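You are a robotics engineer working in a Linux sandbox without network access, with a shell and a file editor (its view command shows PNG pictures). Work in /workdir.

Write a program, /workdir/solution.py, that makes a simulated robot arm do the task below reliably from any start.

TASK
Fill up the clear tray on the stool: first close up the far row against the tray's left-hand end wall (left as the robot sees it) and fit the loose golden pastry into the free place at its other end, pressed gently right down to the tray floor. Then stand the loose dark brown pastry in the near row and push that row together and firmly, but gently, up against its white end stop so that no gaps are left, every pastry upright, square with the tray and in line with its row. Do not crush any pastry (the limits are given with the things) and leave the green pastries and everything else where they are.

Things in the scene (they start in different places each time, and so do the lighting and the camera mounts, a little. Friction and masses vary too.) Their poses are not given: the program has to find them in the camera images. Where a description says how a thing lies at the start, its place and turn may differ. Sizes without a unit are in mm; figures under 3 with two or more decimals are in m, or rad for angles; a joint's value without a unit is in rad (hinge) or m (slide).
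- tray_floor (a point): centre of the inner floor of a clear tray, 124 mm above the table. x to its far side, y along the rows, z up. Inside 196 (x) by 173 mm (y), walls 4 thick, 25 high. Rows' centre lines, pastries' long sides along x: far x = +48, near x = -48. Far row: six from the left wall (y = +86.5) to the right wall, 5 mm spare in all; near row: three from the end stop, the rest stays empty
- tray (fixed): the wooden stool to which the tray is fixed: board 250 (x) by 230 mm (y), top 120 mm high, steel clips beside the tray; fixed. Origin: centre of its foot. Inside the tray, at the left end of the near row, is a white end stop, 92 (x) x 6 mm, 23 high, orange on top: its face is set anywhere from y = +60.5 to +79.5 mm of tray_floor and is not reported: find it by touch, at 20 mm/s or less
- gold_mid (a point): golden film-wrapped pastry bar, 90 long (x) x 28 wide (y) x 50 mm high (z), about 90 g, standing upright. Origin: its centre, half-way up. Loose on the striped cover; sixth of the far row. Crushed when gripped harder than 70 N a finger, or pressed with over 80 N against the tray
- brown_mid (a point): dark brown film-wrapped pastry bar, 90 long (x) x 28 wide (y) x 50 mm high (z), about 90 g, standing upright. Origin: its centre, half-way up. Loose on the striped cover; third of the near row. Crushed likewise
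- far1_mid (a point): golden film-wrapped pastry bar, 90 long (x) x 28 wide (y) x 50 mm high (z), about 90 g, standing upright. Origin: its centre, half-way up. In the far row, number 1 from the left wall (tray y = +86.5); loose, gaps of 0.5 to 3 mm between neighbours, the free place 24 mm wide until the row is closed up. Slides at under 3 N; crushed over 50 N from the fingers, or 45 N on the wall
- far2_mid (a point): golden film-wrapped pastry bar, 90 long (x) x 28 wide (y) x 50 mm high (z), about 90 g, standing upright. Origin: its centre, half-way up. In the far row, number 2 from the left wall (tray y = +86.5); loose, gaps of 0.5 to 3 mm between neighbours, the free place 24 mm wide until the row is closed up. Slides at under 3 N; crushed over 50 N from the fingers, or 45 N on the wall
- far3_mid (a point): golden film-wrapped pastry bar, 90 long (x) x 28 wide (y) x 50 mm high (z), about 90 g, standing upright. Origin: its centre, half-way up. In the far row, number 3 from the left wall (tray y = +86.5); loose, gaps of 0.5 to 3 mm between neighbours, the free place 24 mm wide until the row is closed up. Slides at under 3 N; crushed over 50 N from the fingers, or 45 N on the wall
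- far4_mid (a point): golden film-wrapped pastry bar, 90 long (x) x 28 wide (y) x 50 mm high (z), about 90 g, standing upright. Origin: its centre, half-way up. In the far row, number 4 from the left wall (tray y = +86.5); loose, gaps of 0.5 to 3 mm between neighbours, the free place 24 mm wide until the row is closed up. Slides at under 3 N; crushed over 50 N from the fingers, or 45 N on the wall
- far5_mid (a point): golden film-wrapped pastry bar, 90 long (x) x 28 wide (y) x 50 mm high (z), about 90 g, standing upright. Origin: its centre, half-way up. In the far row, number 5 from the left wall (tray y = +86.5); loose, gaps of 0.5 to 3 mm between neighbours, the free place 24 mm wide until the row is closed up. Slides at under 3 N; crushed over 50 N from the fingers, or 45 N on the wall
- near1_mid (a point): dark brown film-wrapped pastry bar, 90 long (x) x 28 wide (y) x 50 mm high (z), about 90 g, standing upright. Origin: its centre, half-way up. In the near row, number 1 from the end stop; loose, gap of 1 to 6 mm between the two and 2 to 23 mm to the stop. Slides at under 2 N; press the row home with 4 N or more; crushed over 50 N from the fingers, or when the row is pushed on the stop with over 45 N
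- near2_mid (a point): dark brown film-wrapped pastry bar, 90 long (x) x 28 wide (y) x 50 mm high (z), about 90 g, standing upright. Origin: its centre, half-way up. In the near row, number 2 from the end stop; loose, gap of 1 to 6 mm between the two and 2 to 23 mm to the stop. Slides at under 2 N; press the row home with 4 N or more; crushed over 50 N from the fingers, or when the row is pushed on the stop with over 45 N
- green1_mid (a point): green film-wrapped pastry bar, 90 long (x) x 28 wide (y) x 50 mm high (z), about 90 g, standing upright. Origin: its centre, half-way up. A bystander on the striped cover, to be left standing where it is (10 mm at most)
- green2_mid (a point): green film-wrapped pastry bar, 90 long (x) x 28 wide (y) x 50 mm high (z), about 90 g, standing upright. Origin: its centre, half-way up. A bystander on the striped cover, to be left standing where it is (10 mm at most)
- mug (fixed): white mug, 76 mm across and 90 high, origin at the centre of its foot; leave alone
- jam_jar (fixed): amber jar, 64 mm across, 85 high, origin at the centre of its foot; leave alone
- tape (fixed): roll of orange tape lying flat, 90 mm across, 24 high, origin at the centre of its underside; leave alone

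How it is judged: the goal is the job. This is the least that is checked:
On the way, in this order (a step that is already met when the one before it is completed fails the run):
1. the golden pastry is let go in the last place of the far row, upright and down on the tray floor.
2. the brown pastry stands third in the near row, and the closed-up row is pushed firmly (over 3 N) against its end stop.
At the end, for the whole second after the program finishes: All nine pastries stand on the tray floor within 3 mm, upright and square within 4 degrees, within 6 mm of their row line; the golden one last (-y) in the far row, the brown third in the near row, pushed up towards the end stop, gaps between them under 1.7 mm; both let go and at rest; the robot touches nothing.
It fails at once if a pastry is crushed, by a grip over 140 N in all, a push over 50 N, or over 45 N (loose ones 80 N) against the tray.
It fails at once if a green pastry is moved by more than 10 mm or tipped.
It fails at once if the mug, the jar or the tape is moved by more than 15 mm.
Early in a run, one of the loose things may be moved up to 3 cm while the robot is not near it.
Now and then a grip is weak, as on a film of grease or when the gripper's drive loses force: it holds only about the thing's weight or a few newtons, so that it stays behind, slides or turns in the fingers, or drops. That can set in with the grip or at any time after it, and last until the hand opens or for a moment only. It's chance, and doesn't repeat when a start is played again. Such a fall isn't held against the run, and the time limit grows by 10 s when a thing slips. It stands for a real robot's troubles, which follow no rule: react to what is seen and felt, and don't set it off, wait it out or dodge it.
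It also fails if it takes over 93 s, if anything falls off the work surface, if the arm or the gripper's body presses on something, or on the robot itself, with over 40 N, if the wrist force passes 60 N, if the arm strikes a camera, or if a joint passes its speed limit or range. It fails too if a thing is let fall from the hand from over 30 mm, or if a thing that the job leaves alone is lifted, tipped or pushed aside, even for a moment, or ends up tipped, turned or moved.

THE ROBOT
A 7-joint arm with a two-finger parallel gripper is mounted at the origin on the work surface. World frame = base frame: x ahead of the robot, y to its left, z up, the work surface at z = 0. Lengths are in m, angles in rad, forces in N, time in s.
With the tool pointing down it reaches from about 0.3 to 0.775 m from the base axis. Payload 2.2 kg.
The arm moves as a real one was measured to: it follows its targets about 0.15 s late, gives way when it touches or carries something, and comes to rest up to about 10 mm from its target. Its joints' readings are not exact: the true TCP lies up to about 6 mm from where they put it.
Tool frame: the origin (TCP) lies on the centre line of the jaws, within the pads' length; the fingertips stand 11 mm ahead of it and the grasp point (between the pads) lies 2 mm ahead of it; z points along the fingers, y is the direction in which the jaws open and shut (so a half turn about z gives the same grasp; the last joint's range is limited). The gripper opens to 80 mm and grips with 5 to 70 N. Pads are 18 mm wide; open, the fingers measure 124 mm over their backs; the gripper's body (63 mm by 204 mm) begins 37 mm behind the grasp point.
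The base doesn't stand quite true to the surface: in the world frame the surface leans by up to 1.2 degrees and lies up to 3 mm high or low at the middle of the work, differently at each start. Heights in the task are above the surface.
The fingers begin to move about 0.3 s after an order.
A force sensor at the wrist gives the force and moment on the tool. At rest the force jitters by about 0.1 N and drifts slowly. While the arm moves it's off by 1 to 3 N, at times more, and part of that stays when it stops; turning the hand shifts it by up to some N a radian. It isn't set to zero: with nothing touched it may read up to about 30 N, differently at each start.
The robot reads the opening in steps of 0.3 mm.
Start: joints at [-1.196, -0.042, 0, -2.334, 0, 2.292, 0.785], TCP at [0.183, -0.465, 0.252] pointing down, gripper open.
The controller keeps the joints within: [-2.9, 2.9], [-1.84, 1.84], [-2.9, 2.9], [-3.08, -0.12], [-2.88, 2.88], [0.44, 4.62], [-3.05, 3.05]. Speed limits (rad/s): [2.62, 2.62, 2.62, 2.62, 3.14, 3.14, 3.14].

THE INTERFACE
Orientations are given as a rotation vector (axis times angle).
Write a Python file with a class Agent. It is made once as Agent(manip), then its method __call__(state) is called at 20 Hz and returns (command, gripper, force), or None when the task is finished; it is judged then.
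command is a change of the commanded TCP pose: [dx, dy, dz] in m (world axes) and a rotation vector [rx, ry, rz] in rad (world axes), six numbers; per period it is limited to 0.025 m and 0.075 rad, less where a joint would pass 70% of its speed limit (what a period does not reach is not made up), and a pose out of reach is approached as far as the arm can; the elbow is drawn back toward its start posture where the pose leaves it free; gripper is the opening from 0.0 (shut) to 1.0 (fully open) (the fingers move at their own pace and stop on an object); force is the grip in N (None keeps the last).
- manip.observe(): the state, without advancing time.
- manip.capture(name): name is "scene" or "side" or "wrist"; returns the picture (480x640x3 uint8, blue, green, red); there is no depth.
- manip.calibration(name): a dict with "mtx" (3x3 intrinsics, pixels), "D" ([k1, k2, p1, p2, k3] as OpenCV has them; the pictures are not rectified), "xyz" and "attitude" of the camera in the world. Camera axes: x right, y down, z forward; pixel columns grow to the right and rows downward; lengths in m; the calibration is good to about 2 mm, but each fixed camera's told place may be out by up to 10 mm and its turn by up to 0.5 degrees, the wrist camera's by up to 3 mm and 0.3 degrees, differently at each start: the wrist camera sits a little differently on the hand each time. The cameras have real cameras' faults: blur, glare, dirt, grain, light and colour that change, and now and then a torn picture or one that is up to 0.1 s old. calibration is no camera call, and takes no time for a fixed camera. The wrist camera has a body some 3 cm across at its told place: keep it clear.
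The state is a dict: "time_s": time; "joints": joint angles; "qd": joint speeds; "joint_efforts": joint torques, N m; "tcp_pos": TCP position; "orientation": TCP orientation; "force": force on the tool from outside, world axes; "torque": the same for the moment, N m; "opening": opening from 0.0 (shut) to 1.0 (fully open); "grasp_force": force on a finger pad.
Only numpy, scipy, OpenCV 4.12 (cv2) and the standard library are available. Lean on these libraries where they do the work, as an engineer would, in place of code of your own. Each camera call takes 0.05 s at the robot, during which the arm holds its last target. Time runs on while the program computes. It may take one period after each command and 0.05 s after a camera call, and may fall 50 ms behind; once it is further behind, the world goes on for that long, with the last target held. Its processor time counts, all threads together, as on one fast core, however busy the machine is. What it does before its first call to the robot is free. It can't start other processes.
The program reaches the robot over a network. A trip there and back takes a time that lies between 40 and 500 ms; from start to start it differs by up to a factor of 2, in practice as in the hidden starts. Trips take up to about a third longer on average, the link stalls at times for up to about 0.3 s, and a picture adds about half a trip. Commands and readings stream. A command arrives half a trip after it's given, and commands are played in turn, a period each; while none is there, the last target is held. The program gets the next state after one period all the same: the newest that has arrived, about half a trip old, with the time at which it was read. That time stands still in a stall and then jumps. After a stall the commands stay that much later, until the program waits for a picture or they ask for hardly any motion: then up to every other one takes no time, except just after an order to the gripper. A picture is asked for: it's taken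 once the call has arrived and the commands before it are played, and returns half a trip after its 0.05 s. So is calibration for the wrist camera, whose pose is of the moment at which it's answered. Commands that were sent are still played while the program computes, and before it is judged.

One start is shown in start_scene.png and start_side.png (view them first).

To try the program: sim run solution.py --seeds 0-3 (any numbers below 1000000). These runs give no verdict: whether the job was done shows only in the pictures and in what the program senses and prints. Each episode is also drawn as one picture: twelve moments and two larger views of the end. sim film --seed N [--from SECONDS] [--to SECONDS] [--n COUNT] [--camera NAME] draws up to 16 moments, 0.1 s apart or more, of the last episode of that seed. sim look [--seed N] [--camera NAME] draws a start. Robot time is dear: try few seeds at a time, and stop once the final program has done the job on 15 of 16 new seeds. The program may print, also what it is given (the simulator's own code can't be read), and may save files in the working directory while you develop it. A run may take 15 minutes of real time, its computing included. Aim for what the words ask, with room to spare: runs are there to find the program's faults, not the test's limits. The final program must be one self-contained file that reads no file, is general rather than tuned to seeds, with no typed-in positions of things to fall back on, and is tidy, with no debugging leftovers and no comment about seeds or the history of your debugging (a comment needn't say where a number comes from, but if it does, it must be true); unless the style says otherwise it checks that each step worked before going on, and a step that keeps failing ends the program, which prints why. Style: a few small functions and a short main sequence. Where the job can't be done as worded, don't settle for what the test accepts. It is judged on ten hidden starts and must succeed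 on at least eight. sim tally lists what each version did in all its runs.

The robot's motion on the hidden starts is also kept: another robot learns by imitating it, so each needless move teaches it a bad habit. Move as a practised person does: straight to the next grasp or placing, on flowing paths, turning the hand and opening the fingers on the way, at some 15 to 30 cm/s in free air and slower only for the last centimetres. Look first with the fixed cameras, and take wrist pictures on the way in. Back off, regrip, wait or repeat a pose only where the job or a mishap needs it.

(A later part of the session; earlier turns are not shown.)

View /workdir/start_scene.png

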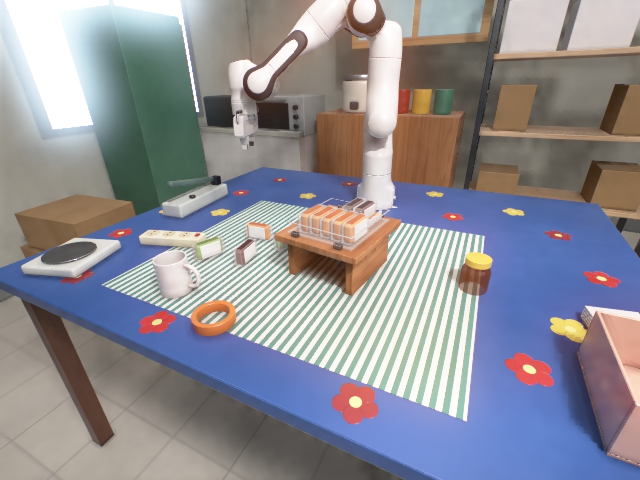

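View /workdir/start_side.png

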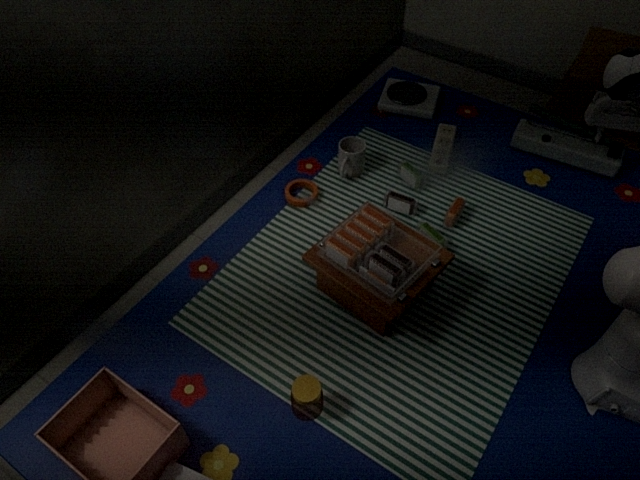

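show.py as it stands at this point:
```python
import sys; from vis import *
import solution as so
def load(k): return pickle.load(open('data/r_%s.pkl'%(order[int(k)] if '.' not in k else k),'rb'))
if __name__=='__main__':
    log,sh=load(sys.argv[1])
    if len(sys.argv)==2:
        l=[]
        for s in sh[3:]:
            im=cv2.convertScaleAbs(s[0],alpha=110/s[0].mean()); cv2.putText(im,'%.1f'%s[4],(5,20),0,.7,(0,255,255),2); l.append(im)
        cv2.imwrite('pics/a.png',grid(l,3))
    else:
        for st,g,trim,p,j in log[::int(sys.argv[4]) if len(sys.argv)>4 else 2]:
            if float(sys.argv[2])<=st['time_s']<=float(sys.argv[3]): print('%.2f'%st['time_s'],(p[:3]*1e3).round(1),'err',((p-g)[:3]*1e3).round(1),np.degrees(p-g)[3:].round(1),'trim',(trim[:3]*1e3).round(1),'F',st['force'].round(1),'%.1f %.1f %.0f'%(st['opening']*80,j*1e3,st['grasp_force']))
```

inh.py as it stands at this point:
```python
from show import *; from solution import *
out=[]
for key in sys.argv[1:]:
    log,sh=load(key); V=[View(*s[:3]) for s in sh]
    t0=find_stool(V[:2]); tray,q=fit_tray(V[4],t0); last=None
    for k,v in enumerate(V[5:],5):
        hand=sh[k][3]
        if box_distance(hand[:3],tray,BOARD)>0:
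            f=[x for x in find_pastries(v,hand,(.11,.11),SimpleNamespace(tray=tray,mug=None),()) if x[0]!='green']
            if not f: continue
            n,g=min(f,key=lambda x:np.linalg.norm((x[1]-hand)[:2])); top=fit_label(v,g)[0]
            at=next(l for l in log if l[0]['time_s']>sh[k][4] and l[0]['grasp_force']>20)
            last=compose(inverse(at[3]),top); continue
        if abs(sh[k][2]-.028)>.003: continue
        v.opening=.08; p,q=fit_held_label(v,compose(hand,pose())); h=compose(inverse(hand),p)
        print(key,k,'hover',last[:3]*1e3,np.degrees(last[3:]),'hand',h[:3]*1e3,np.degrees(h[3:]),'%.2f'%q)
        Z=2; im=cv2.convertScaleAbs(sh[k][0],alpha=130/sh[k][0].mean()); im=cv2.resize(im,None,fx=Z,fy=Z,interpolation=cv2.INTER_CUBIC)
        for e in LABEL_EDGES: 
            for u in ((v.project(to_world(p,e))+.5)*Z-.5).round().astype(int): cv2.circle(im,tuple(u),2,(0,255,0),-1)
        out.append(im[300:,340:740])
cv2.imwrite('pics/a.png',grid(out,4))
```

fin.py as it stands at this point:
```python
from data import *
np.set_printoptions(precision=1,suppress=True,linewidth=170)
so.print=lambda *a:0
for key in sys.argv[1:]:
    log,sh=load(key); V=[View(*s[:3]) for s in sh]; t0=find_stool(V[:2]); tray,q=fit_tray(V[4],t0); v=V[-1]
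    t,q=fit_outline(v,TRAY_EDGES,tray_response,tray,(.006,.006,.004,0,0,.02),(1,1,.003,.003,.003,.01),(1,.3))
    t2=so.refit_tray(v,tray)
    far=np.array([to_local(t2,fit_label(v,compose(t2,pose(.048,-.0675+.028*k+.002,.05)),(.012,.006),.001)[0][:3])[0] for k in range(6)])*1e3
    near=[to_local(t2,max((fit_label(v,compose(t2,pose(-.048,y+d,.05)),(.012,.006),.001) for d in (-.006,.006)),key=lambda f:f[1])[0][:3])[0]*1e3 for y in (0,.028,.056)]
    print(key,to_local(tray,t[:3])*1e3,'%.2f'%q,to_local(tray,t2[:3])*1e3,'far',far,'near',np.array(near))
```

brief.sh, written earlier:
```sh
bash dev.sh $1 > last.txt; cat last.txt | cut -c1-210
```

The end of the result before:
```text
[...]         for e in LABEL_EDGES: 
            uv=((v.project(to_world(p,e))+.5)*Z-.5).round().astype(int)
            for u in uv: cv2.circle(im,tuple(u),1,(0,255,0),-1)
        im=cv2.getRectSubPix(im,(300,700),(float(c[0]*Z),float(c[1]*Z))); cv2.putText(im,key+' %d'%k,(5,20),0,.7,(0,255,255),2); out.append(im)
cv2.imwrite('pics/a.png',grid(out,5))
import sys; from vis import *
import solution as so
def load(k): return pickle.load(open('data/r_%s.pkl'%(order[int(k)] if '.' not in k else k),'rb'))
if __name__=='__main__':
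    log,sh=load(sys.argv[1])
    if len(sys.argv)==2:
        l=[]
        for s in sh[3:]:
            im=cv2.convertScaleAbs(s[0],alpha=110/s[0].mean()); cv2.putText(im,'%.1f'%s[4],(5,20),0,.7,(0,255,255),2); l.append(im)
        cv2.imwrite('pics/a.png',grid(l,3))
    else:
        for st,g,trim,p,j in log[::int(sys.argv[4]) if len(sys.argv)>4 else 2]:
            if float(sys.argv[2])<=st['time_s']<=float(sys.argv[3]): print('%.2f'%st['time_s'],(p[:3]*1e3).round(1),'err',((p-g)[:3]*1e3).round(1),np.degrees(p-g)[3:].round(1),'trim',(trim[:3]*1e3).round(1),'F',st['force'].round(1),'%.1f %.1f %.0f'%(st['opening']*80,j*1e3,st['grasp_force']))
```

```bash
cd /workdir && bash brief.sh 202,203
```

```text
seed 202: ran (47.82 s, 0.8 s of it while the program computed)
  peaks: {'wrist_N': 10.94, 'joint_speed': 0.3}
  printed:
    40.92 Seen at most 0.2 degrees askew and 7.9 mm out of line; widest near gap 1.6 mm.
    46.36 Seen at most 0.3 degrees askew and 7.9 mm out of line; widest near gap 0.5 mm.
    46.36 Stopped: a pastry is out of line.
    46.36 key 1.2154_454
seed 203: ran (24.18 s, 0.84 s of it while the program computed)
  peaks: {'wrist_N': 14.63, 'joint_speed': 0.42}
  printed:
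    22.84 Stopped: could not grip the golden pastry.
    22.84 key 1.2299_487
2 run
```

```bash
cd /workdir && python3 show.py 1.2299_487 12 18 1; python3 inh.py 1.2154_454; python3 fin.py 1.2154_454; python3 show.py 1.2154_454 14 24 3
```

View /workdir/pics/a.png

```text
12.00 [569.2 -96.6 163.5] err [16.5 33.   4.7] [  1.1  -0.  -18.5] trim [1.6 4.6 1.1] F [-7.6 16.6  5.8] 40.1 40.0 0
12.05 [ 566.3 -102.8  162.3] err [16.3 32.6  4.6] [  1.1  -0.1 -18.3] trim [1.6 4.7 1.2] F [-7.4 16.   6.3] 40.1 40.0 0
12.10 [ 563.5 -109.   161.3] err [15.7 31.5  4.5] [  1.   -0.2 -17.7] trim [1.6 4.7 1.2] F [-6.7 16.4  5.9] 40.1 40.0 0
12.15 [ 560.6 -115.2  160.3] err [14.8 29.5  4.3] [  1.   -0.3 -16.6] trim [1.6 4.8 1.3] F [-7.2 16.8  6. ] 40.1 40.0 0
12.20 [ 557.8 -121.4  159.3] err [13.2 26.2  3.8] [  0.9  -0.4 -14.9] trim [1.6 4.9 1.3] F [-7.4 16.7  5.6] 40.1 40.0 0
12.25 [ 555.  -127.4  158.2] err [11.2 22.   3. ] [  0.8  -0.5 -12.7] trim [1.6 4.9 1.3] F [-8.4 16.6  5.8] 40.1 40.0 0
12.30 [ 552.4 -133.   157.2] err [ 9.  17.2  2.2] [  0.7  -0.6 -10.2] trim [1.5 5.  1.4] F [-8.6 16.3  6.5] 40.1 40.0 0
12.35 [ 550.1 -137.9  156.2] err [ 6.8 12.5  1.2] [ 0.6 -0.6 -7.6] trim [1.5 5.  1.4] F [-7.9 15.6  6.7] 40.1 40.0 0
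12.40 [ 548.4 -141.6  155.3] err [5.1 8.9 0.3] [ 0.5 -0.6 -5.3] trim [1.5 5.1 1.5] F [-8.4 15.9  6. ] 40.1 40.0 0
12.45 [ 547.2 -144.1  154.7] err [ 3.9  6.4 -0.3] [ 0.4 -0.6 -3.4] trim [1.4 5.1 1.6] F [-7.1 16.6  6. ] 40.1 40.0 0
12.50 [ 546.6 -145.2  154.3] err [ 3.3  5.3 -0.7] [ 0.3 -0.5 -2. ] trim [1.3 5.  1.7] F [-7.  16.6  5.8] 40.1 40.0 0
12.55 [ 546.4 -145.5  154.2] err [ 3.1  5.  -0.8] [ 0.2 -0.5 -1. ] trim [1.2 4.9 1.9] F [-6.9 17.2  5.6] 40.1 40.0 0
12.60 [ 546.4 -145.5  154.2] err [ 3.1  5.  -0.8] [ 0.1 -0.4 -0.4] trim [1.  4.6 2. ] F [-7.  17.2  5.6] 40.1 40.0 0
12.65 [ 546.4 -145.6  154.3] err [ 3.1  4.9 -0.7] [ 0.1 -0.4 -0. ] trim [0.8 4.3 2.1] F [-6.8 17.1  5.7] 40.1 40.0 0
12.70 [ 546.5 -145.6  154.5] err [ 3.2  4.9 -0.5] [ 0.1 -0.4  0.2] trim [0.5 4.  2.2] F [-6.9 16.9  5.9] 40.1 40.0 0
12.75 [ 546.5 -145.9  155. ] err [3.2 4.6 0.2] [ 0.  -0.4  0.5] trim [0.3 3.7 2.2] F [-6.9 16.9  6.2] 40.1 40.0 0
13.05 [ 546.  -146.8  155.1] err [3.  3.7 1.2] [-0.  -0.4  0.4] trim [-0.   3.4  2.2] F [-7.2 16.8  6. ] 40.1 40.0 0
13.10 [ 546.  -146.7  155.1] err [3.5 3.6 3.2] [-0.  -0.4  0.2] trim [-0.3  3.   2.2] F [-7.  16.8  6. ] 40.1 40.0 0
13.15 [ 546.  -146.8  155.1] err [4.5 3.5 7.1] [-0.  -0.4  0. ] trim [-0.6  2.6  2.2] F [-7.  16.9  6.1] 40.1 40.0 0
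13.20 [ 545.9 -146.9  155. ] err [ 5.9  3.1 12.9] [-0.  -0.4 -0.3] trim [-0.8  2.3  2.2] F [-6.8 16.9  6. ] 40.1 40.0 0
13.25 [ 545.6 -147.2  154.8] err [ 7.5  2.6 20.2] [ 0.  -0.4 -0.8] trim [-1.   1.9  2.2] F [-6.6 17.   6.5] 40.1 40.0 0
13.30 [ 544.7 -147.7  154.2] err [ 8.9  1.9 28.3] [ 0.  -0.3 -1.3] trim [-1.2  1.7  2.2] F [-6.4 16.9  6.5] 40.1 40.0 0
13.35 [ 543.4 -148.2  152.8] err [ 9.6  1.1 36.1] [ 0.  -0.3 -1.8] trim [-1.2  1.5  2.2] F [-6.7 16.8  6.5] 40.1 40.0 0
13.40 [ 541.7 -148.8  150.1] err [ 9.7  0.3 42.5] [ 0.  -0.3 -2.1] trim [-1.2  1.4  2.2] F [-6.9 16.6  7.2] 40.1 40.0 0
13.45 [ 539.6 -149.3  145.4] err [ 9.1 -0.4 46.6] [-0.1 -0.4 -2.2] trim [-1.2  1.4  2.2] F [-6.4 16.4  7.2] 40.1 40.0 0
13.50 [ 537.3 -149.7  138.7] err [ 7.7 -0.9 48.1] [-0.2 -0.4 -2.2] trim [-1.1  1.4  2.2] F [-6.7 15.7  6.7] 40.1 40.0 0
13.55 [ 534.8 -149.9  130.4] err [ 5.6 -1.1 47.2] [-0.2 -0.5 -1.9] trim [-1.1  1.4  2.1] F [-6.4 15.9  6.6] 40.1 40.0 0
13.60 [ 532.3 -149.9  121. ] err [ 3.2 -1.2 44.3] [-0.2 -0.5 -1.6] trim [-1.   1.4  2.1] F [-6.5 16.7  6.3] 40.1 40.0 0
13.65 [ 530.  -149.8  111.3] err [ 1.  -1.1 40.1] [-0.2 -0.5 -1.2] trim [-0.9  1.4  2.1] F [-6.1 16.1  6.8] 40.1 40.0 0
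13.70 [ 528.4 -149.6  101.8] err [-0.7 -0.9 35.1] [-0.2 -0.4 -0.9] trim [-0.8  1.4  2.1] F [-5.7 16.8  6.5] 40.1 40.0 0
13.75 [ 527.3 -149.6   92.8] err [-1.7 -0.8 29.8] [-0.1 -0.3 -0.7] trim [-0.7  1.5  2.1] F [-5.8 16.1  6.5] 40.1 40.0 0
13.80 [ 526.5 -149.2   84.6] err [-2.5 -0.5 24.5] [-0.1 -0.3 -0.5] trim [-0.6  1.5  2.1] F [-7.2 17.3  5.1] 40.1 40.0 0
13.85 [ 525.7 -148.6   77.4] err [-3.3  0.1 19.8] [-0.  -0.2 -0.4] trim [-0.4  1.5  2.1] F [-7.9 17.2  5.1] 40.1 40.0 0
13.90 [ 525.3 -147.7   71.4] err [-3.8  1.  16.3] [ 0.  -0.2 -0.4] trim [-0.2  1.4  2.1] F [-7.1 16.7  5.5] 40.1 40.0 0
13.95 [ 525.4 -146.9   66.8] err [-3.7  1.9  0. ] [ 0.  -0.1 -0.3] trim [0.2 1.2 2.1] F [-8.5 16.1 13.4] 40.1 40.0 6
14.00 [ 528.  -147.3   66.7] err [-1.1  1.4 -0.1] [-0.3 -0.3 -0.2] trim [0.3 1.1 2.1] F [-6.9 16.2 10.5] 40.1 40.0 2
14.05 [ 529.3 -147.4   66.7] err [ 0.3  1.3 -0.1] [-0.4 -0.3 -0.1] trim [0.2 1.  2.1] F [-7.4 16.4 13.1] 40.1 40.0 4
14.10 [ 530.2 -147.4   66.7] err [ 1.1  1.4 -0. ] [-0.4 -0.3 -0.1] trim [0.1 0.8 2.1] F [-7.1 16.6 10.6] 40.1 40.0 2
14.15 [ 530.7 -147.2   67. ] err [1.6 1.5 0.2] [-0.5 -0.3 -0. ] trim [-0.   0.7  2.1] F [-7.3 16.9  8.2] 40.1 40.0 1
14.20 [ 530.7 -147.1   67. ] err [1.7 1.6 0.2] [-0.5 -0.3  0. ] trim [-0.2  0.5  2.1] F [-7.8 17.   9.3] 40.1 40.0 2
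14.25 [ 530.7 -147.2   67. ] err [1.7 1.5 0.2] [-0.5 -0.3  0. ] trim [-0.4  0.4  2.1] F [-7.9 17.1  9.1] 40.1 40.0 2
14.30 [ 530.7 -147.5   67. ] err [1.6 1.2 0.1] [-0.6 -0.3 -0. ] trim [-0.5  0.2  2. ] F [-7.8 17.3  9.2] 40.1 40.0 2
14.35 [ 530.6 -147.8   67. ] err [ 1.5  0.9 -0.4] [-0.6 -0.2 -0. ] trim [-0.7  0.1  2. ] F [-7.9 17.2  9.4] 40.1 40.0 2
14.40 [ 530.5 -148.1   67. ] err [ 1.5  0.6 -1.7] [-0.6 -0.2 -0.1] trim [-0.8  0.1  2. ] F [-8.1 17.   9.6] 40.1 40.0 2
14.45 [ 530.5 -148.4   67. ] err [ 1.4  0.3 -4.1] [-0.6 -0.2 -0.1] trim [-1.  0.  2.] F [-7.7 17.   9.8] 40.1 40.0 2
14.50 [ 530.4 -148.6   67. ] err [ 1.4  0.1 -7.7] [-0.6 -0.2 -0.1] trim [-1.1  0.   2. ] F [-7.5 17.   9.6] 40.1 40.0 2
14.55 [ 530.4 -148.9   67.1] err [  1.4  -0.2 -12.3] [-0.6 -0.2 -0.1] trim [-1.3  0.1  2. ] F [-7.7 17.   9. ] 40.1 40.0 2
14.60 [ 530.5 -149.1   67.2] err [  1.5  -0.3 -17.7] [-0.6 -0.2 -0.1] trim [-1.4  0.1  2. ] F [-7.3 16.9  7.9] 40.1 40.0 1
14.65 [ 530.  -149.1   67.6] err [  1.   -0.4 -23.3] [-0.5 -0.  -0.1] trim [-1.5  0.1  2. ] F [-6.7 16.7  5.5] 40.1 40.0 0
14.70 [ 529.  -149.1   69.1] err [ -0.   -0.4 -28.2] [-0.3  0.3 -0.1] trim [-1.5  0.2  2. ] F [-6.8 17.3  5.1] 40.1 40.0 0
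14.75 [ 527.9 -149.1   72.2] err [ -1.2  -0.4 -31.9] [ 0.   0.6 -0.2] trim [-1.4  0.2  2. ] F [-7.4 17.7  5.3] 40.1 40.0 0
14.80 [ 527.1 -149.3   77.1] err [ -1.9  -0.5 -34.4] [ 0.3  0.8 -0.3] trim [-1.3  0.2  2. ] F [-7.8 18.2  5.2] 40.1 40.0 0
14.85 [ 526.8 -149.4   83.3] err [ -2.2  -0.7 -36.2] [ 0.5  0.9 -0.3] trim [-1.2  0.3  2. ] F [-7.7 17.1  5.8] 40.1 40.0 0
14.90 [ 526.8 -149.7   90.4] err [ -2.3  -1.  -37.5] [ 0.7  0.9 -0.2] trim [-1.1  0.3  2. ] F [-6.8 16.4  6.4] 40.1 40.0 0
14.95 [ 526.9 -149.9   97.7] err [ -2.4  -1.4 -38.1] [0.8 1.  0. ] trim [-1.   0.4  1.9] F [-7.2 15.2  5.7] 40.1 40.0 0
15.00 [ 527.  -150.2  105.2] err [ -2.9  -2.  -37.7] [0.9 1.  0.5] trim [-0.9  0.4  1.9] F [-7.2 16.4  6. ] 40.1 40.0 0
15.05 [ 527.  -150.4  112.8] err [ -3.5  -2.6 -35.5] [0.9 1.  1.1] trim [-0.8  0.5  1.9] F [-7.7 16.6  5.5] 40.1 40.0 0
15.10 [ 526.9 -150.6  120.6] err [ -4.4  -3.2 -31.4] [0.9 1.  1.7] trim [-0.7  0.6  1.9] F [-7.7 16.8  5.4] 40.1 40.0 0
15.15 [ 526.8 -150.7  128.4] err [ -5.2  -3.7 -25.6] [1.  1.  2.2] trim [-0.7  0.6  1.9] F [-7.4 17.2  5.7] 40.1 40.0 0
15.20 [ 526.8 -150.8  135.9] err [ -5.8  -4.1 -18.9] [0.9 1.  2.5] trim [-0.6  0.7  1.9] F [-7.3 16.8  5.6] 40.1 40.0 0
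15.25 [ 527.  -150.6  142.7] err [ -5.8  -4.1 -12.3] [0.9 0.8 2.5] trim [-0.4  0.8  1.9] F [-7.6 16.1  6.5] 40.1 40.0 0
15.30 [ 527.9 -149.9  148.4] err [-5.  -3.4 -6.6] [0.8 0.7 2.2] trim [-0.3  1.   1.9] F [-7.4 17.   5.7] 40.1 40.0 0
15.35 [ 529.4 -148.7  152.8] err [-3.5 -2.2 -2.2] [0.6 0.5 1.6] trim [-0.1  1.1  1.8] F [-7.1 17.3  6.4] 40.1 40.0 0
15.40 [ 531.2 -147.5  155.8] err [-1.7 -1.   0.8] [0.5 0.4 1.1] trim [-0.   1.1  1.7] F [-6.6 16.8  7.2] 40.1 40.0 0
15.45 [ 532.7 -146.4  157.3] err [-0.2  0.1  2.3] [0.3 0.2 0.7] trim [-0.1  1.1  1.4] F [-6.6 16.9  6.6] 40.1 40.0 0
15.50 [ 533.4 -145.8  157.7] err [0.5 0.7 2.7] [0.3 0.2 0.4] trim [-0.1  1.   1.2] F [-6.6 17.1  6.4] 40.1 40.0 0
15.55 [ 533.4 -145.7  157.7] err [0.5 0.8 2.9] [ 0.3  0.2 -0.2] trim [-0.2  0.9  0.9] F [-7.2 17.   5.3] 40.1 40.0 0
15.82 [ 533.4 -145.8  157.7] err [0.5 0.8 3.7] [ 0.3  0.1 -0.4] trim [-0.2  0.9  0.6] F [-7.2 16.9  6. ] 40.1 40.0 0
15.88 [ 533.4 -145.8  157.7] err [0.6 0.8 5.9] [ 0.4  0.1 -0.5] trim [-0.3  0.8  0.4] F [-7.2 16.7  5.9] 40.1 40.0 0
15.93 [ 533.4 -145.7  157.7] err [0.8 1.  9.9] [ 0.4  0.1 -0.8] trim [-0.3  0.7  0.1] F [-7.3 16.7  5.7] 40.1 40.0 0
15.97 [ 533.4 -145.8  157.7] err [ 1.1  1.1 15.9] [ 0.3  0.1 -1.1] trim [-0.4  0.6 -0.2] F [-7.1 16.8  5.8] 40.1 40.0 0
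16.02 [ 533.3 -145.9  157.6] err [ 1.3  1.3 23.7] [ 0.4  0.1 -1.6] trim [-0.4  0.6 -0.4] F [-7.1 16.8  6.1] 40.1 40.0 0
16.07 [ 532.9 -146.   157.1] err [ 1.3  1.4 32.1] [ 0.4  0.2 -2.1] trim [-0.4  0.5 -0.6] F [-6.9 17.1  6.5] 40.1 40.0 0
16.12 [ 532.5 -146.   155.2] err [ 1.3  1.6 39.5] [ 0.4  0.2 -2.6] trim [-0.4  0.5 -0.6] F [-6.7 16.8  7.4] 40.1 40.0 0
16.18 [ 532.7 -146.3  151. ] err [ 1.8  1.5 44.5] [ 0.3  0.  -2.7] trim [-0.4  0.5 -0.6] F [-6.5 17.1  6.7] 40.1 40.0 0
16.23 [ 532.7 -146.8  144.2] err [ 2.   1.2 46.4] [ 0.1 -0.2 -2.5] trim [-0.4  0.5 -0.6] F [-6.5 16.9  7.1] 40.1 40.0 0
16.27 [ 532.3 -147.5  135.4] err [ 1.7  0.5 45.7] [ 0.  -0.4 -2.1] trim [-0.4  0.5 -0.6] F [-7.6 17.3  7.2] 40.1 40.0 0
16.32 [ 531.6 -148.4  125.4] err [ 1.1 -0.3 42.9] [-0.1 -0.5 -1.7] trim [-0.4  0.5 -0.7] F [-7.5 16.7  5.6] 40.1 40.0 0
16.38 [ 531.  -149.2  115.1] err [ 0.5 -1.1 38.9] [-0.1 -0.6 -1.2] trim [-0.4  0.6 -0.6] F [-7.9 15.8  5.7] 40.1 40.0 0
16.43 [ 530.4 -149.9  105.2] err [-0.  -1.7 34.2] [-0.1 -0.6 -0.8] trim [-0.4  0.6 -0.6] F [-7.7 16.   5.6] 40.1 40.0 0
16.48 [ 529.9 -150.1   96. ] err [-0.6 -2.  29.2] [-0.1 -0.6 -0.5] trim [-0.4  0.7 -0.7] F [-7.5 16.1  6. ] 40.1 40.0 0
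16.52 [ 529.2 -150.    87.6] err [-1.3 -1.8 24.3] [-0.1 -0.6 -0.2] trim [-0.3  0.8 -0.7] F [-7.4 16.7  5.7] 40.1 40.0 0
16.57 [ 528.4 -149.7   80.2] err [-2.  -1.5 19.7] [-0.1 -0.5 -0. ] trim [-0.2  0.8 -0.7] F [-7.1 17.3  5.5] 40.1 40.0 0
16.62 [ 527.9 -149.2   73.9] err [-2.6 -1.1 16. ] [-0.1 -0.5  0.1] trim [-0.1  0.9 -0.7] F [-7.7 16.8  5.5] 40.1 40.0 0
16.68 [ 527.6 -148.8   68.9] err [-2.9 -0.7 13.4] [-0.1 -0.5  0.2] trim [ 0.1  0.9 -0.7] F [-7.3 17.6  5.1] 40.1 40.0 0
16.73 [ 529.1 -149.    66.7] err [-1.3 -0.9  0. ] [-0.3 -0.6  0.2] trim [ 0.2  1.  -0.7] F [-6.6 16.1 13.8] 40.1 40.0 4
16.77 [ 530.8 -149.4   67.1] err [ 0.4 -1.2  0.3] [-0.4 -0.7  0.3] trim [ 0.2  1.1 -0.7] F [-7.2 16.5 12.3] 40.1 40.0 3
16.82 [ 531.4 -149.2   66.9] err [ 1.  -1.   0.1] [-0.4 -0.6  0.3] trim [ 0.1  1.3 -0.7] F [-7.5 16.4 17.1] 40.1 40.0 6
16.88 [ 532.  -148.9   67. ] err [ 1.5 -0.7  0.3] [-0.5 -0.6  0.4] trim [-0.1  1.3 -0.8] F [-7.7 16.4 14. ] 40.1 40.0 4
16.93 [ 532.4 -148.5   67.2] err [ 1.9 -0.4  0.5] [-0.5 -0.6  0.4] trim [-0.2  1.4 -0.8] F [-7.4 16.6 12. ] 40.1 40.0 3
16.98 [ 532.5 -148.3   67.2] err [ 2.  -0.1  0.5] [-0.6 -0.6  0.5] trim [-0.4  1.4 -0.9] F [-7.6 16.2 12.5] 40.1 40.0 3
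17.02 [ 532.5 -148.3   67.3] err [ 2.1 -0.1  0.5] [-0.6 -0.6  0.5] trim [-0.6  1.4 -0.9] F [-7.5 16.3 12.6] 40.1 40.0 3
17.07 [ 532.5 -148.4   67.2] err [ 2.  -0.2  0.4] [-0.6 -0.6  0.5] trim [-0.8  1.4 -1. ] F [-7.8 16.5 12.6] 40.1 40.0 3
17.12 [ 532.5 -148.5   67.2] err [ 2.  -0.3 -0.2] [-0.6 -0.5  0.5] trim [-1.   1.4 -1. ] F [-7.8 16.6 12.7] 40.1 40.0 3
17.18 [ 532.4 -148.5   67.2] err [ 2.  -0.4 -1.5] [-0.6 -0.5  0.5] trim [-1.2  1.5 -1.1] F [-7.8 16.7 12.9] 40.1 40.0 3
17.23 [ 532.4 -148.5   67.2] err [ 2.  -0.4 -3.9] [-0.6 -0.5  0.5] trim [-1.4  1.5 -1.1] F [-7.9 16.5 13.1] 40.1 40.0 4
17.27 [ 532.4 -148.6   67.2] err [ 1.9 -0.4 -7.5] [-0.6 -0.5  0.5] trim [-1.6  1.6 -1.1] F [-7.9 16.6 13.1] 40.1 40.0 4
17.32 [ 532.5 -148.6   67.2] err [  2.   -0.5 -12.1] [-0.7 -0.5  0.5] trim [-1.8  1.6 -1.1] F [-7.7 16.7 12.8] 40.1 40.0 3
17.38 [ 532.4 -148.6   67.3] err [  2.   -0.5 -17.5] [-0.6 -0.5  0.5] trim [-2.   1.6 -1.1] F [-7.5 16.5 10.9] 40.1 40.0 2
17.43 [ 531.5 -148.4   67.5] err [  1.1  -0.2 -23.3] [-0.4 -0.2  0.5] trim [-2.1  1.7 -1.1] F [-6.9 16.4  5.2] 40.1 40.0 0
17.48 [ 529.9 -148.    68.2] err [ -0.6   0.2 -29. ] [-0.   0.1  0.5] trim [-2.1  1.7 -1.1] F [-7.  16.7  4.8] 40.1 40.0 0
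17.52 [ 528.3 -147.7   70.4] err [ -2.1   0.5 -33.7] [0.3 0.5 0.5] trim [-1.9  1.6 -1.1] F [-6.8 17.1  4.4] 40.1 40.0 0
17.57 [ 527.4 -147.6   74.4] err [ -3.1   0.6 -37.2] [0.6 0.8 0.5] trim [-1.7  1.6 -1.1] F [-7.1 17.1  4.5] 40.1 40.0 0
17.62 [ 527.1 -147.7   79.9] err [ -3.4   0.4 -39.6] [0.8 1.  0.5] trim [-1.6  1.6 -1.1] F [-7.1 17.9  4.6] 40.1 40.0 0
17.68 [ 527.1 -147.9   86.5] err [ -3.4   0.2 -41.3] [0.8 1.1 0.6] trim [-1.4  1.5 -1.1] F [-6.8 17.1  5.5] 40.1 40.0 0
17.73 [ 527.3 -148.1   93.7] err [ -3.4  -0.1 -42.1] [0.9 1.1 0.7] trim [-1.3  1.5 -1.1] F [-6.2 17.7  6.3] 40.1 40.0 0
17.77 [ 527.6 -148.3  101.3] err [ -3.4  -0.4 -41.5] [1.  1.1 0.9] trim [-1.1  1.5 -1.1] F [-6.3 17.1  6.1] 40.1 40.0 0
17.82 [ 527.7 -148.4  109.2] err [ -3.7  -0.9 -39.1] [1.  1.1 1.4] trim [-1.   1.6 -1.1] F [-6.9 17.2  6.3] 40.1 40.0 0
17.88 [ 527.8 -148.5  117.2] err [ -4.1  -1.3 -34.8] [1.  1.1 1.9] trim [-0.9  1.6 -1.1] F [-6.5 16.7  6.5] 40.1 40.0 0
17.93 [ 527.8 -148.6  125.3] err [ -4.5  -1.7 -28.7] [1.  1.1 2.4] trim [-0.8  1.6 -1.1] F [-6.6 16.9  6.4] 40.1 40.0 0
17.98 [ 527.9 -148.6  133. ] err [ -4.8  -2.  -21.8] [1.  1.  2.7] trim [-0.7  1.6 -1.1] F [-6.7 17.3  6.2] 40.1 40.0 0
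1.2154_454 6 hover [-0.01 -0.09  1.72] [-0.05 -0.15  0.25] hand [-3.03  0.52  1.92] [-0.    0.16  0.13] 0.73
1.2154_454 8 hover [ 0.35 -0.09  5.06] [-0.25 -0.42 -0.23] hand [-2.19  0.15  4.97] [ 0.   -0.24  0.06] 0.66
1.2154_454 [ 0.5 -0.1  0.7] 0.51 [ 0.9 -0.1  0.1] far [40.3 46.3 45.7 47.3 45.7 45.9] near [-50.2 -49.4 -51.7]
14.07 [ 409.1 -183.3   46.2] err [-0.5 -0.2 -0.1] [-0.3  0.1 -0.2] trim [ 2.3  0.7 -0.5] F [ -9.5 -10.6  13. ] 40.1 0.0 0
14.22 [ 408.9 -183.    44.3] err [-0.7  0.2 -1.9] [-0.2  0.1 -0.2] trim [2.5 0.6 0. ] F [ -9.5 -10.9  13.1] 40.1 0.0 0
14.37 [ 409.1 -183.1   44.3] err [-0.5  0.1 -1.9] [-0.1  0.2 -0.2] trim [2.7 0.6 0.6] F [ -9.4 -11.   13.2] 40.1 0.0 0
14.52 [ 409.4 -183.2   44.4] err [-0.2 -0.  -1.8] [-0.   0.2 -0.2] trim [2.8 0.6 1.2] F [ -9.3 -11.1  13.1] 34.5 0.0 0
14.67 [ 409.7 -183.1   44.5] err [ 0.1  0.1 -2.7] [ 0.1  0.2 -0.2] trim [2.8 0.6 1.7] F [ -9.4 -11.1  13. ] 27.6 0.0 30
14.82 [ 409.8 -183.1   44.5] err [  0.2   0.1 -13.6] [ 0.1  0.2 -0.2] trim [2.8 0.6 2.2] F [ -9.5 -11.1  12.7] 27.6 0.0 30
14.97 [ 410.8 -183.3   45.7] err [  1.2  -0.2 -36.5] [ 0.2  0.1 -0.2] trim [2.6 0.6 2.5] F [ -9.4 -11.2  11.5] 27.6 0.0 30
15.12 [ 413.2 -182.8   60.1] err [  3.6   0.3 -49.2] [0.2 0.2 0.2] trim [2.2 0.6 2.5] F [ -9.  -11.2  11.2] 27.6 0.0 30
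15.27 [ 413.8 -181.1   88.2] err [  3.6   0.9 -47.1] [0.1 0.5 0.1] trim [1.8 0.4 2.5] F [ -9.5 -10.8  13.1] 27.6 0.0 30
15.42 [ 412.2 -180.6  116.8] err [ -4.8 -12.9 -35.6] [ 0.   0.7 -2.7] trim [1.5 0.2 2.5] F [ -9.3 -11.2  13.2] 27.6 0.0 30
15.57 [ 412.1 -178.9  141.2] err [-20.  -42.5 -20. ] [-0.   0.6 -8.7] trim [1.3 0.  2.6] F [ -9.2 -12.5  12.9] 27.6 0.0 30
15.72 [ 419.3 -163.3  155.1] err [-29.  -60.5 -20.2] [  0.1   0.3 -12.9] trim [1.3 0.  2.5] F [-11.5 -12.2  11.5] 27.6 0.0 30
15.87 [ 435.8 -129.9  164.2] err [-28.2 -59.6 -29.5] [  0.3   0.1 -13.8] trim [ 1.2 -0.   2.4] F [ -8.7 -10.8  11.1] 27.6 0.0 30
16.02 [452.  -95.9 179.3] err [-27.7 -58.1 -32.9] [  0.3   0.2 -13.8] trim [ 1.2 -0.1  2.4] F [-10.2 -12.9  12.2] 27.6 0.0 30
16.17 [467.4 -64.5 198.3] err [-28.  -59.4 -31.8] [  0.2   0.2 -13.9] trim [ 1.1 -0.2  2.3] F [-10.  -11.9  12.5] 27.6 0.0 30
16.32 [482.9 -33.  216.8] err [-28.9 -62.  -25.9] [  0.1   0.2 -14.2] trim [ 1.1 -0.2  2.2] F [ -8.2 -10.6  12.1] 27.6 0.0 30
16.47 [497.3  -1.2 235.9] err [-31.7 -66.  -11. ] [  0.2   0.  -15. ] trim [ 1.1 -0.2  2.1] F [ -8.8 -12.1  13.2] 27.6 0.0 30
16.62 [512.9  32.7 247.6] err [-33.7 -68.5   0.5] [  0.3  -0.1 -15.3] trim [ 1.1 -0.2  1.9] F [-10.1 -13.   12.9] 27.6 0.0 30
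16.77 [532.   68.  247.4] err [-29.5 -64.2   2.5] [  0.2  -0.1 -14.2] trim [ 1.  -0.3  1.8] F [-10.8 -10.7  12. ] 27.6 0.0 30
16.92 [551.  103.5 245.3] err [-16.7 -41.5   3.9] [ 0.2 -0.1 -9.4] trim [ 0.9 -0.3  1.9] F [ -8.6 -11.6  11.7] 27.6 0.0 30
17.07 [564.8 132.5 243.4] err [ -3.4 -13.5   3. ] [ 0.2 -0.3 -3.5] trim [ 0.6 -0.3  2. ] F [-10.5 -10.7  11.7] 27.6 0.0 30
17.22 [567.1 145.  240.6] err [-1.  -1.   0.2] [-0.  -0.3 -0.3] trim [ 0.4 -0.2  2.2] F [-10.1 -11.7  11.8] 27.6 0.0 30
17.37 [566.6 146.7 240. ] err [-1.6  0.7 -0.4] [-0.1 -0.2  0.9] trim [ 0.9 -0.4  2.3] F [-10.  -12.1  12.2] 27.6 0.0 30
17.65 [566.9 145.1 239.4] err [-1.2 -0.9 -0.8] [-0.3 -0.2  1.2] trim [ 1.3 -0.3  2.6] F [-10.2 -12.2  12. ] 27.6 0.0 30
17.80 [567.1 145.3 239.5] err [-0.9 -0.8  2.3] [-0.4 -0.2  1.2] trim [ 1.6 -0.   2.9] F [-10.2 -11.9  12.1] 27.6 0.0 8
17.95 [567.3 145.  239.2] err [-0.3 -1.3  8.8] [-0.5 -0.2  1.1] trim [1.9 0.2 2.9] F [-10.1 -12.1  12.6] 27.6 0.0 8
18.10 [567.8 144.8 236. ] err [ 0.6 -1.7 12.9] [-0.5 -0.1  1. ] trim [2.  0.6 2.9] F [-10.4 -12.2  12.7] 27.6 0.0 8
18.25 [568.4 145.1 228.9] err [ 1.4 -1.8 12.4] [-0.5 -0.   0.9] trim [1.9 0.9 2.9] F [-10.1 -12.   12. ] 27.6 0.0 8
18.40 [568.3 145.8 220.9] err [ 1.4 -1.7 10.6] [-0.5  0.   0.3] trim [1.6 1.2 2.9] F [-10.3 -11.4  12.1] 27.6 0.0 8
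18.55 [567.9 146.7 214.2] err [ 1.1 -0.9 11. ] [-0.5  0.1 -0.3] trim [1.3 1.3 2.9] F [-10.  -11.6  12.5] 27.6 0.0 8
18.70 [567.7 147.  208.2] err [ 0.9 -0.7 12.1] [-0.5  0.  -0.4] trim [1.1 1.5 3. ] F [-10.4 -11.3  12.5] 27.6 0.0 8
18.85 [567.5 146.8 201.4] err [ 0.6 -0.9  9.5] [-0.5 -0.  -0.5] trim [0.9 1.7 3. ] F [-10.5 -11.6  11.9] 27.6 0.0 8
19.00 [567.2 146.4 194.4] err [ 0.3 -1.3  3.2] [-0.5 -0.  -0.5] trim [0.7 2.  3. ] F [ -9.7 -11.9  11.8] 27.6 0.0 8
19.15 [566.8 146.4 190.3] err [-0.1 -1.3 -0.9] [-0.5  0.1 -0.6] trim [0.7 2.4 3.1] F [-10.3 -12.1  11.9] 27.6 34.0 8
19.30 [566.6 146.9 189.8] err [-0.3 -0.8 -1.4] [-0.4  0.1 -0.7] trim [0.8 2.7 3.5] F [-10.  -11.9  12.3] 27.6 34.0 8
19.45 [566.6 147.5 189.8] err [-0.3 -0.2 -1.4] [-0.3  0.1 -0.8] trim [0.9 2.8 3.9] F [-10.1 -11.9  13.3] 29.4 34.0 0
19.60 [566.9 147.9 189.9] err [-0.   0.9 -1.1] [-0.2 -0.  -0.9] trim [0.9 2.8 4.3] F [-10.2 -12.   13. ] 33.9 0.0 0
19.75 [567.1 148.  189.9] err [-0.1  3.5 -0.3] [-0.1 -0.  -0.9] trim [0.9 2.7 4.7] F [-10.2 -11.9  13.1] 33.9 0.0 0
19.90 [567.5 146.5 189.9] err [0.2 3.5 0. ] [ 0.  -0.  -0.3] trim [0.8 2.6 5. ] F [-10.4 -11.6  13. ] 32.4 0.0 0
20.05 [568.5 142.3 189.7] err [ 1.2 -0.7 -0.1] [0.2 0.  0.7] trim [0.5 2.7 5.1] F [-10.2 -12.   13. ] 19.3 0.0 0
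20.20 [569.1 140.  189.7] err [ 1.7 -3.  -0.2] [0.4 0.1 1.1] trim [-0.   3.5  5.2] F [ -9.9 -12.1  13. ] 4.5 0.0 0
20.35 [569.  140.2 189.7] err [ 1.7 -2.9  2.2] [0.4 0.1 1.1] trim [-0.5  4.4  5.2] F [ -9.9 -12.1  13. ] 0.6 0.0 0
20.50 [568.7 141.  189.6] err [ 1.4 -2.   4.6] [0.4 0.1 1.2] trim [-1.   5.1  5.2] F [-10.  -11.9  13.3] 0.6 0.0 0
20.65 [567.8 142.1 188.5] err [ 0.4 -0.9  5.9] [0.3 0.1 1.3] trim [-1.2  5.4  5.2] F [-10.  -11.9  13.6] 0.6 0.0 0
20.80 [566.8 142.7 186.9] err [-0.5 -1.2  5.9] [0.3 0.  1.3] trim [-1.1  5.6  5.2] F [-11.3 -12.6  16.4] 0.6 0.0 2
20.95 [567.  142.9 186.9] err [-0.1 -3.3  5.9] [ 0.2 -0.1  1. ] trim [-1.   5.6  5.2] F [-11.  -12.6  17.1] 0.6 0.0 2
21.10 [566.9 143.8 186.9] err [ 0.1 -4.8  5.9] [ 0.1 -0.1  0.1] trim [-0.9  5.6  5.2] F [ -8.8 -14.8  16.6] 0.6 0.0 2
21.25 [566.6 145.2 186.9] err [ 0.  -5.8  5.9] [-0.  -0.2 -1. ] trim [-0.8  5.6  5.2] F [ -9.  -16.   17.1] 0.6 0.0 2
21.40 [565.8 149.  187. ] err [-1.1  1.5 -0.6] [-0.  -0.2 -1.2] trim [-0.5  5.5  5.2] F [ -9.4 -14.7  15.7] 0.6 40.0 1
21.55 [565.1 153.3 187.4] err [-1.8  5.9 -7.4] [-0.  -0.3 -0.9] trim [-0.   4.1  5.1] F [-10.4 -11.7  12.8] 0.6 40.0 0
21.70 [566.8 153.3 189.5] err [  1.7  14.4 -16.4] [-0.  -0.4  0.7] trim [0.2 2.4 5.1] F [-10.1 -12.3  12.6] 0.6 40.0 0
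21.85 [567.4 149.8 198.6] err [ 8.2 39.9 -8.4] [-0.2  0.1  6. ] trim [0.1 1.5 5.1] F [-10.2 -11.4  12.3] 10.4 40.0 0
22.00 [565.4 137.4 212.8] err [14.3 66.4  9.4] [ 0.3  0.2 11.7] trim [-0.   1.1  4.7] F [-10. -11.  13.] 25.3 40.0 0
22.15 [555.8 105.4 214.4] err [12.8 73.7 15.1] [ 0.6  0.5 15. ] trim [0.1 1.1 4.3] F [ -9.  -12.   14.4] 38.3 40.0 0
22.30 [546.2  65.3 207.5] err [11.3 72.6 14.6] [ 0.7  0.3 16. ] trim [0.2 1.2 4.1] F [-10.2 -12.2  12.2] 39.8 40.0 0
22.45 [538.7  26.  201.5] err [11.9 72.6 14.3] [ 0.6  0.3 16.3] trim [0.4 1.2 4. ] F [ -9.6 -12.5  11.8] 40.1 40.0 0
22.60 [531.7 -12.4 195.4] err [13.  73.5 13.3] [ 0.6  0.3 16.4] trim [0.5 1.3 3.8] F [ -9.  -12.5  11.3] 40.1 40.0 0
22.75 [523.9 -51.4 189.6] err [13.4 73.9 12.5] [ 0.4  0.4 16.4] trim [0.6 1.4 3.7] F [-10.   -9.9  12.6] 40.1 40.0 0
22.90 [515.4 -90.3 185.9] err [12.9 74.3 13.8] [ 0.4  0.4 16.4] trim [0.7 1.4 3.6] F [ -8.7 -11.2  13.4] 40.1 40.0 0
23.05 [ 505.8 -128.5  183.3] err [11.5 75.4 16.3] [ 0.4  0.5 16.4] trim [0.8 1.5 3.3] F [ -7.8 -10.3  13.2] 40.1 40.0 0
23.20 [ 496.1 -166.2  174.8] err [ 9.9 77.1 12.9] [ 0.2  0.6 16.3] trim [1.1 1.5 3.1] F [ -8.8 -11.4  13.2] 40.1 40.0 0
23.35 [ 490.2 -205.2  167.4] err [11.3 73.6 10. ] [-0.1  0.5 15.5] trim [1.3 1.6 3.1] F [ -9.6 -10.   14. ] 40.1 40.0 0
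23.50 [ 485.7 -245.1  163. ] err [10.3 50.6  7.8] [-0.1  0.2 11.1] trim [1.3 1.6 3.1] F [-10.  -10.3  13.2] 40.1 40.0 0
23.65 [ 479.7 -279.4  158.3] err [ 4.7 18.1  3.3] [-0.  -0.   4.7] trim [1.3 1.7 3. ] F [ -8.8 -12.4  13.4] 40.1 40.0 0
23.80 [ 475.3 -296.3  155.8] err [0.3 1.2 0.8] [-0.1 -0.1  0.7] trim [1.2 1.9 2.9] F [ -9.3 -12.1  13.2] 40.1 40.0 0
23.95 [ 474.1 -298.7  155.6] err [-0.9 -1.2  0.6] [-0.  -0.1 -0.8] trim [1.5 2.3 2.7] F [ -8.8 -11.2  13.1] 40.1 40.0 0
```

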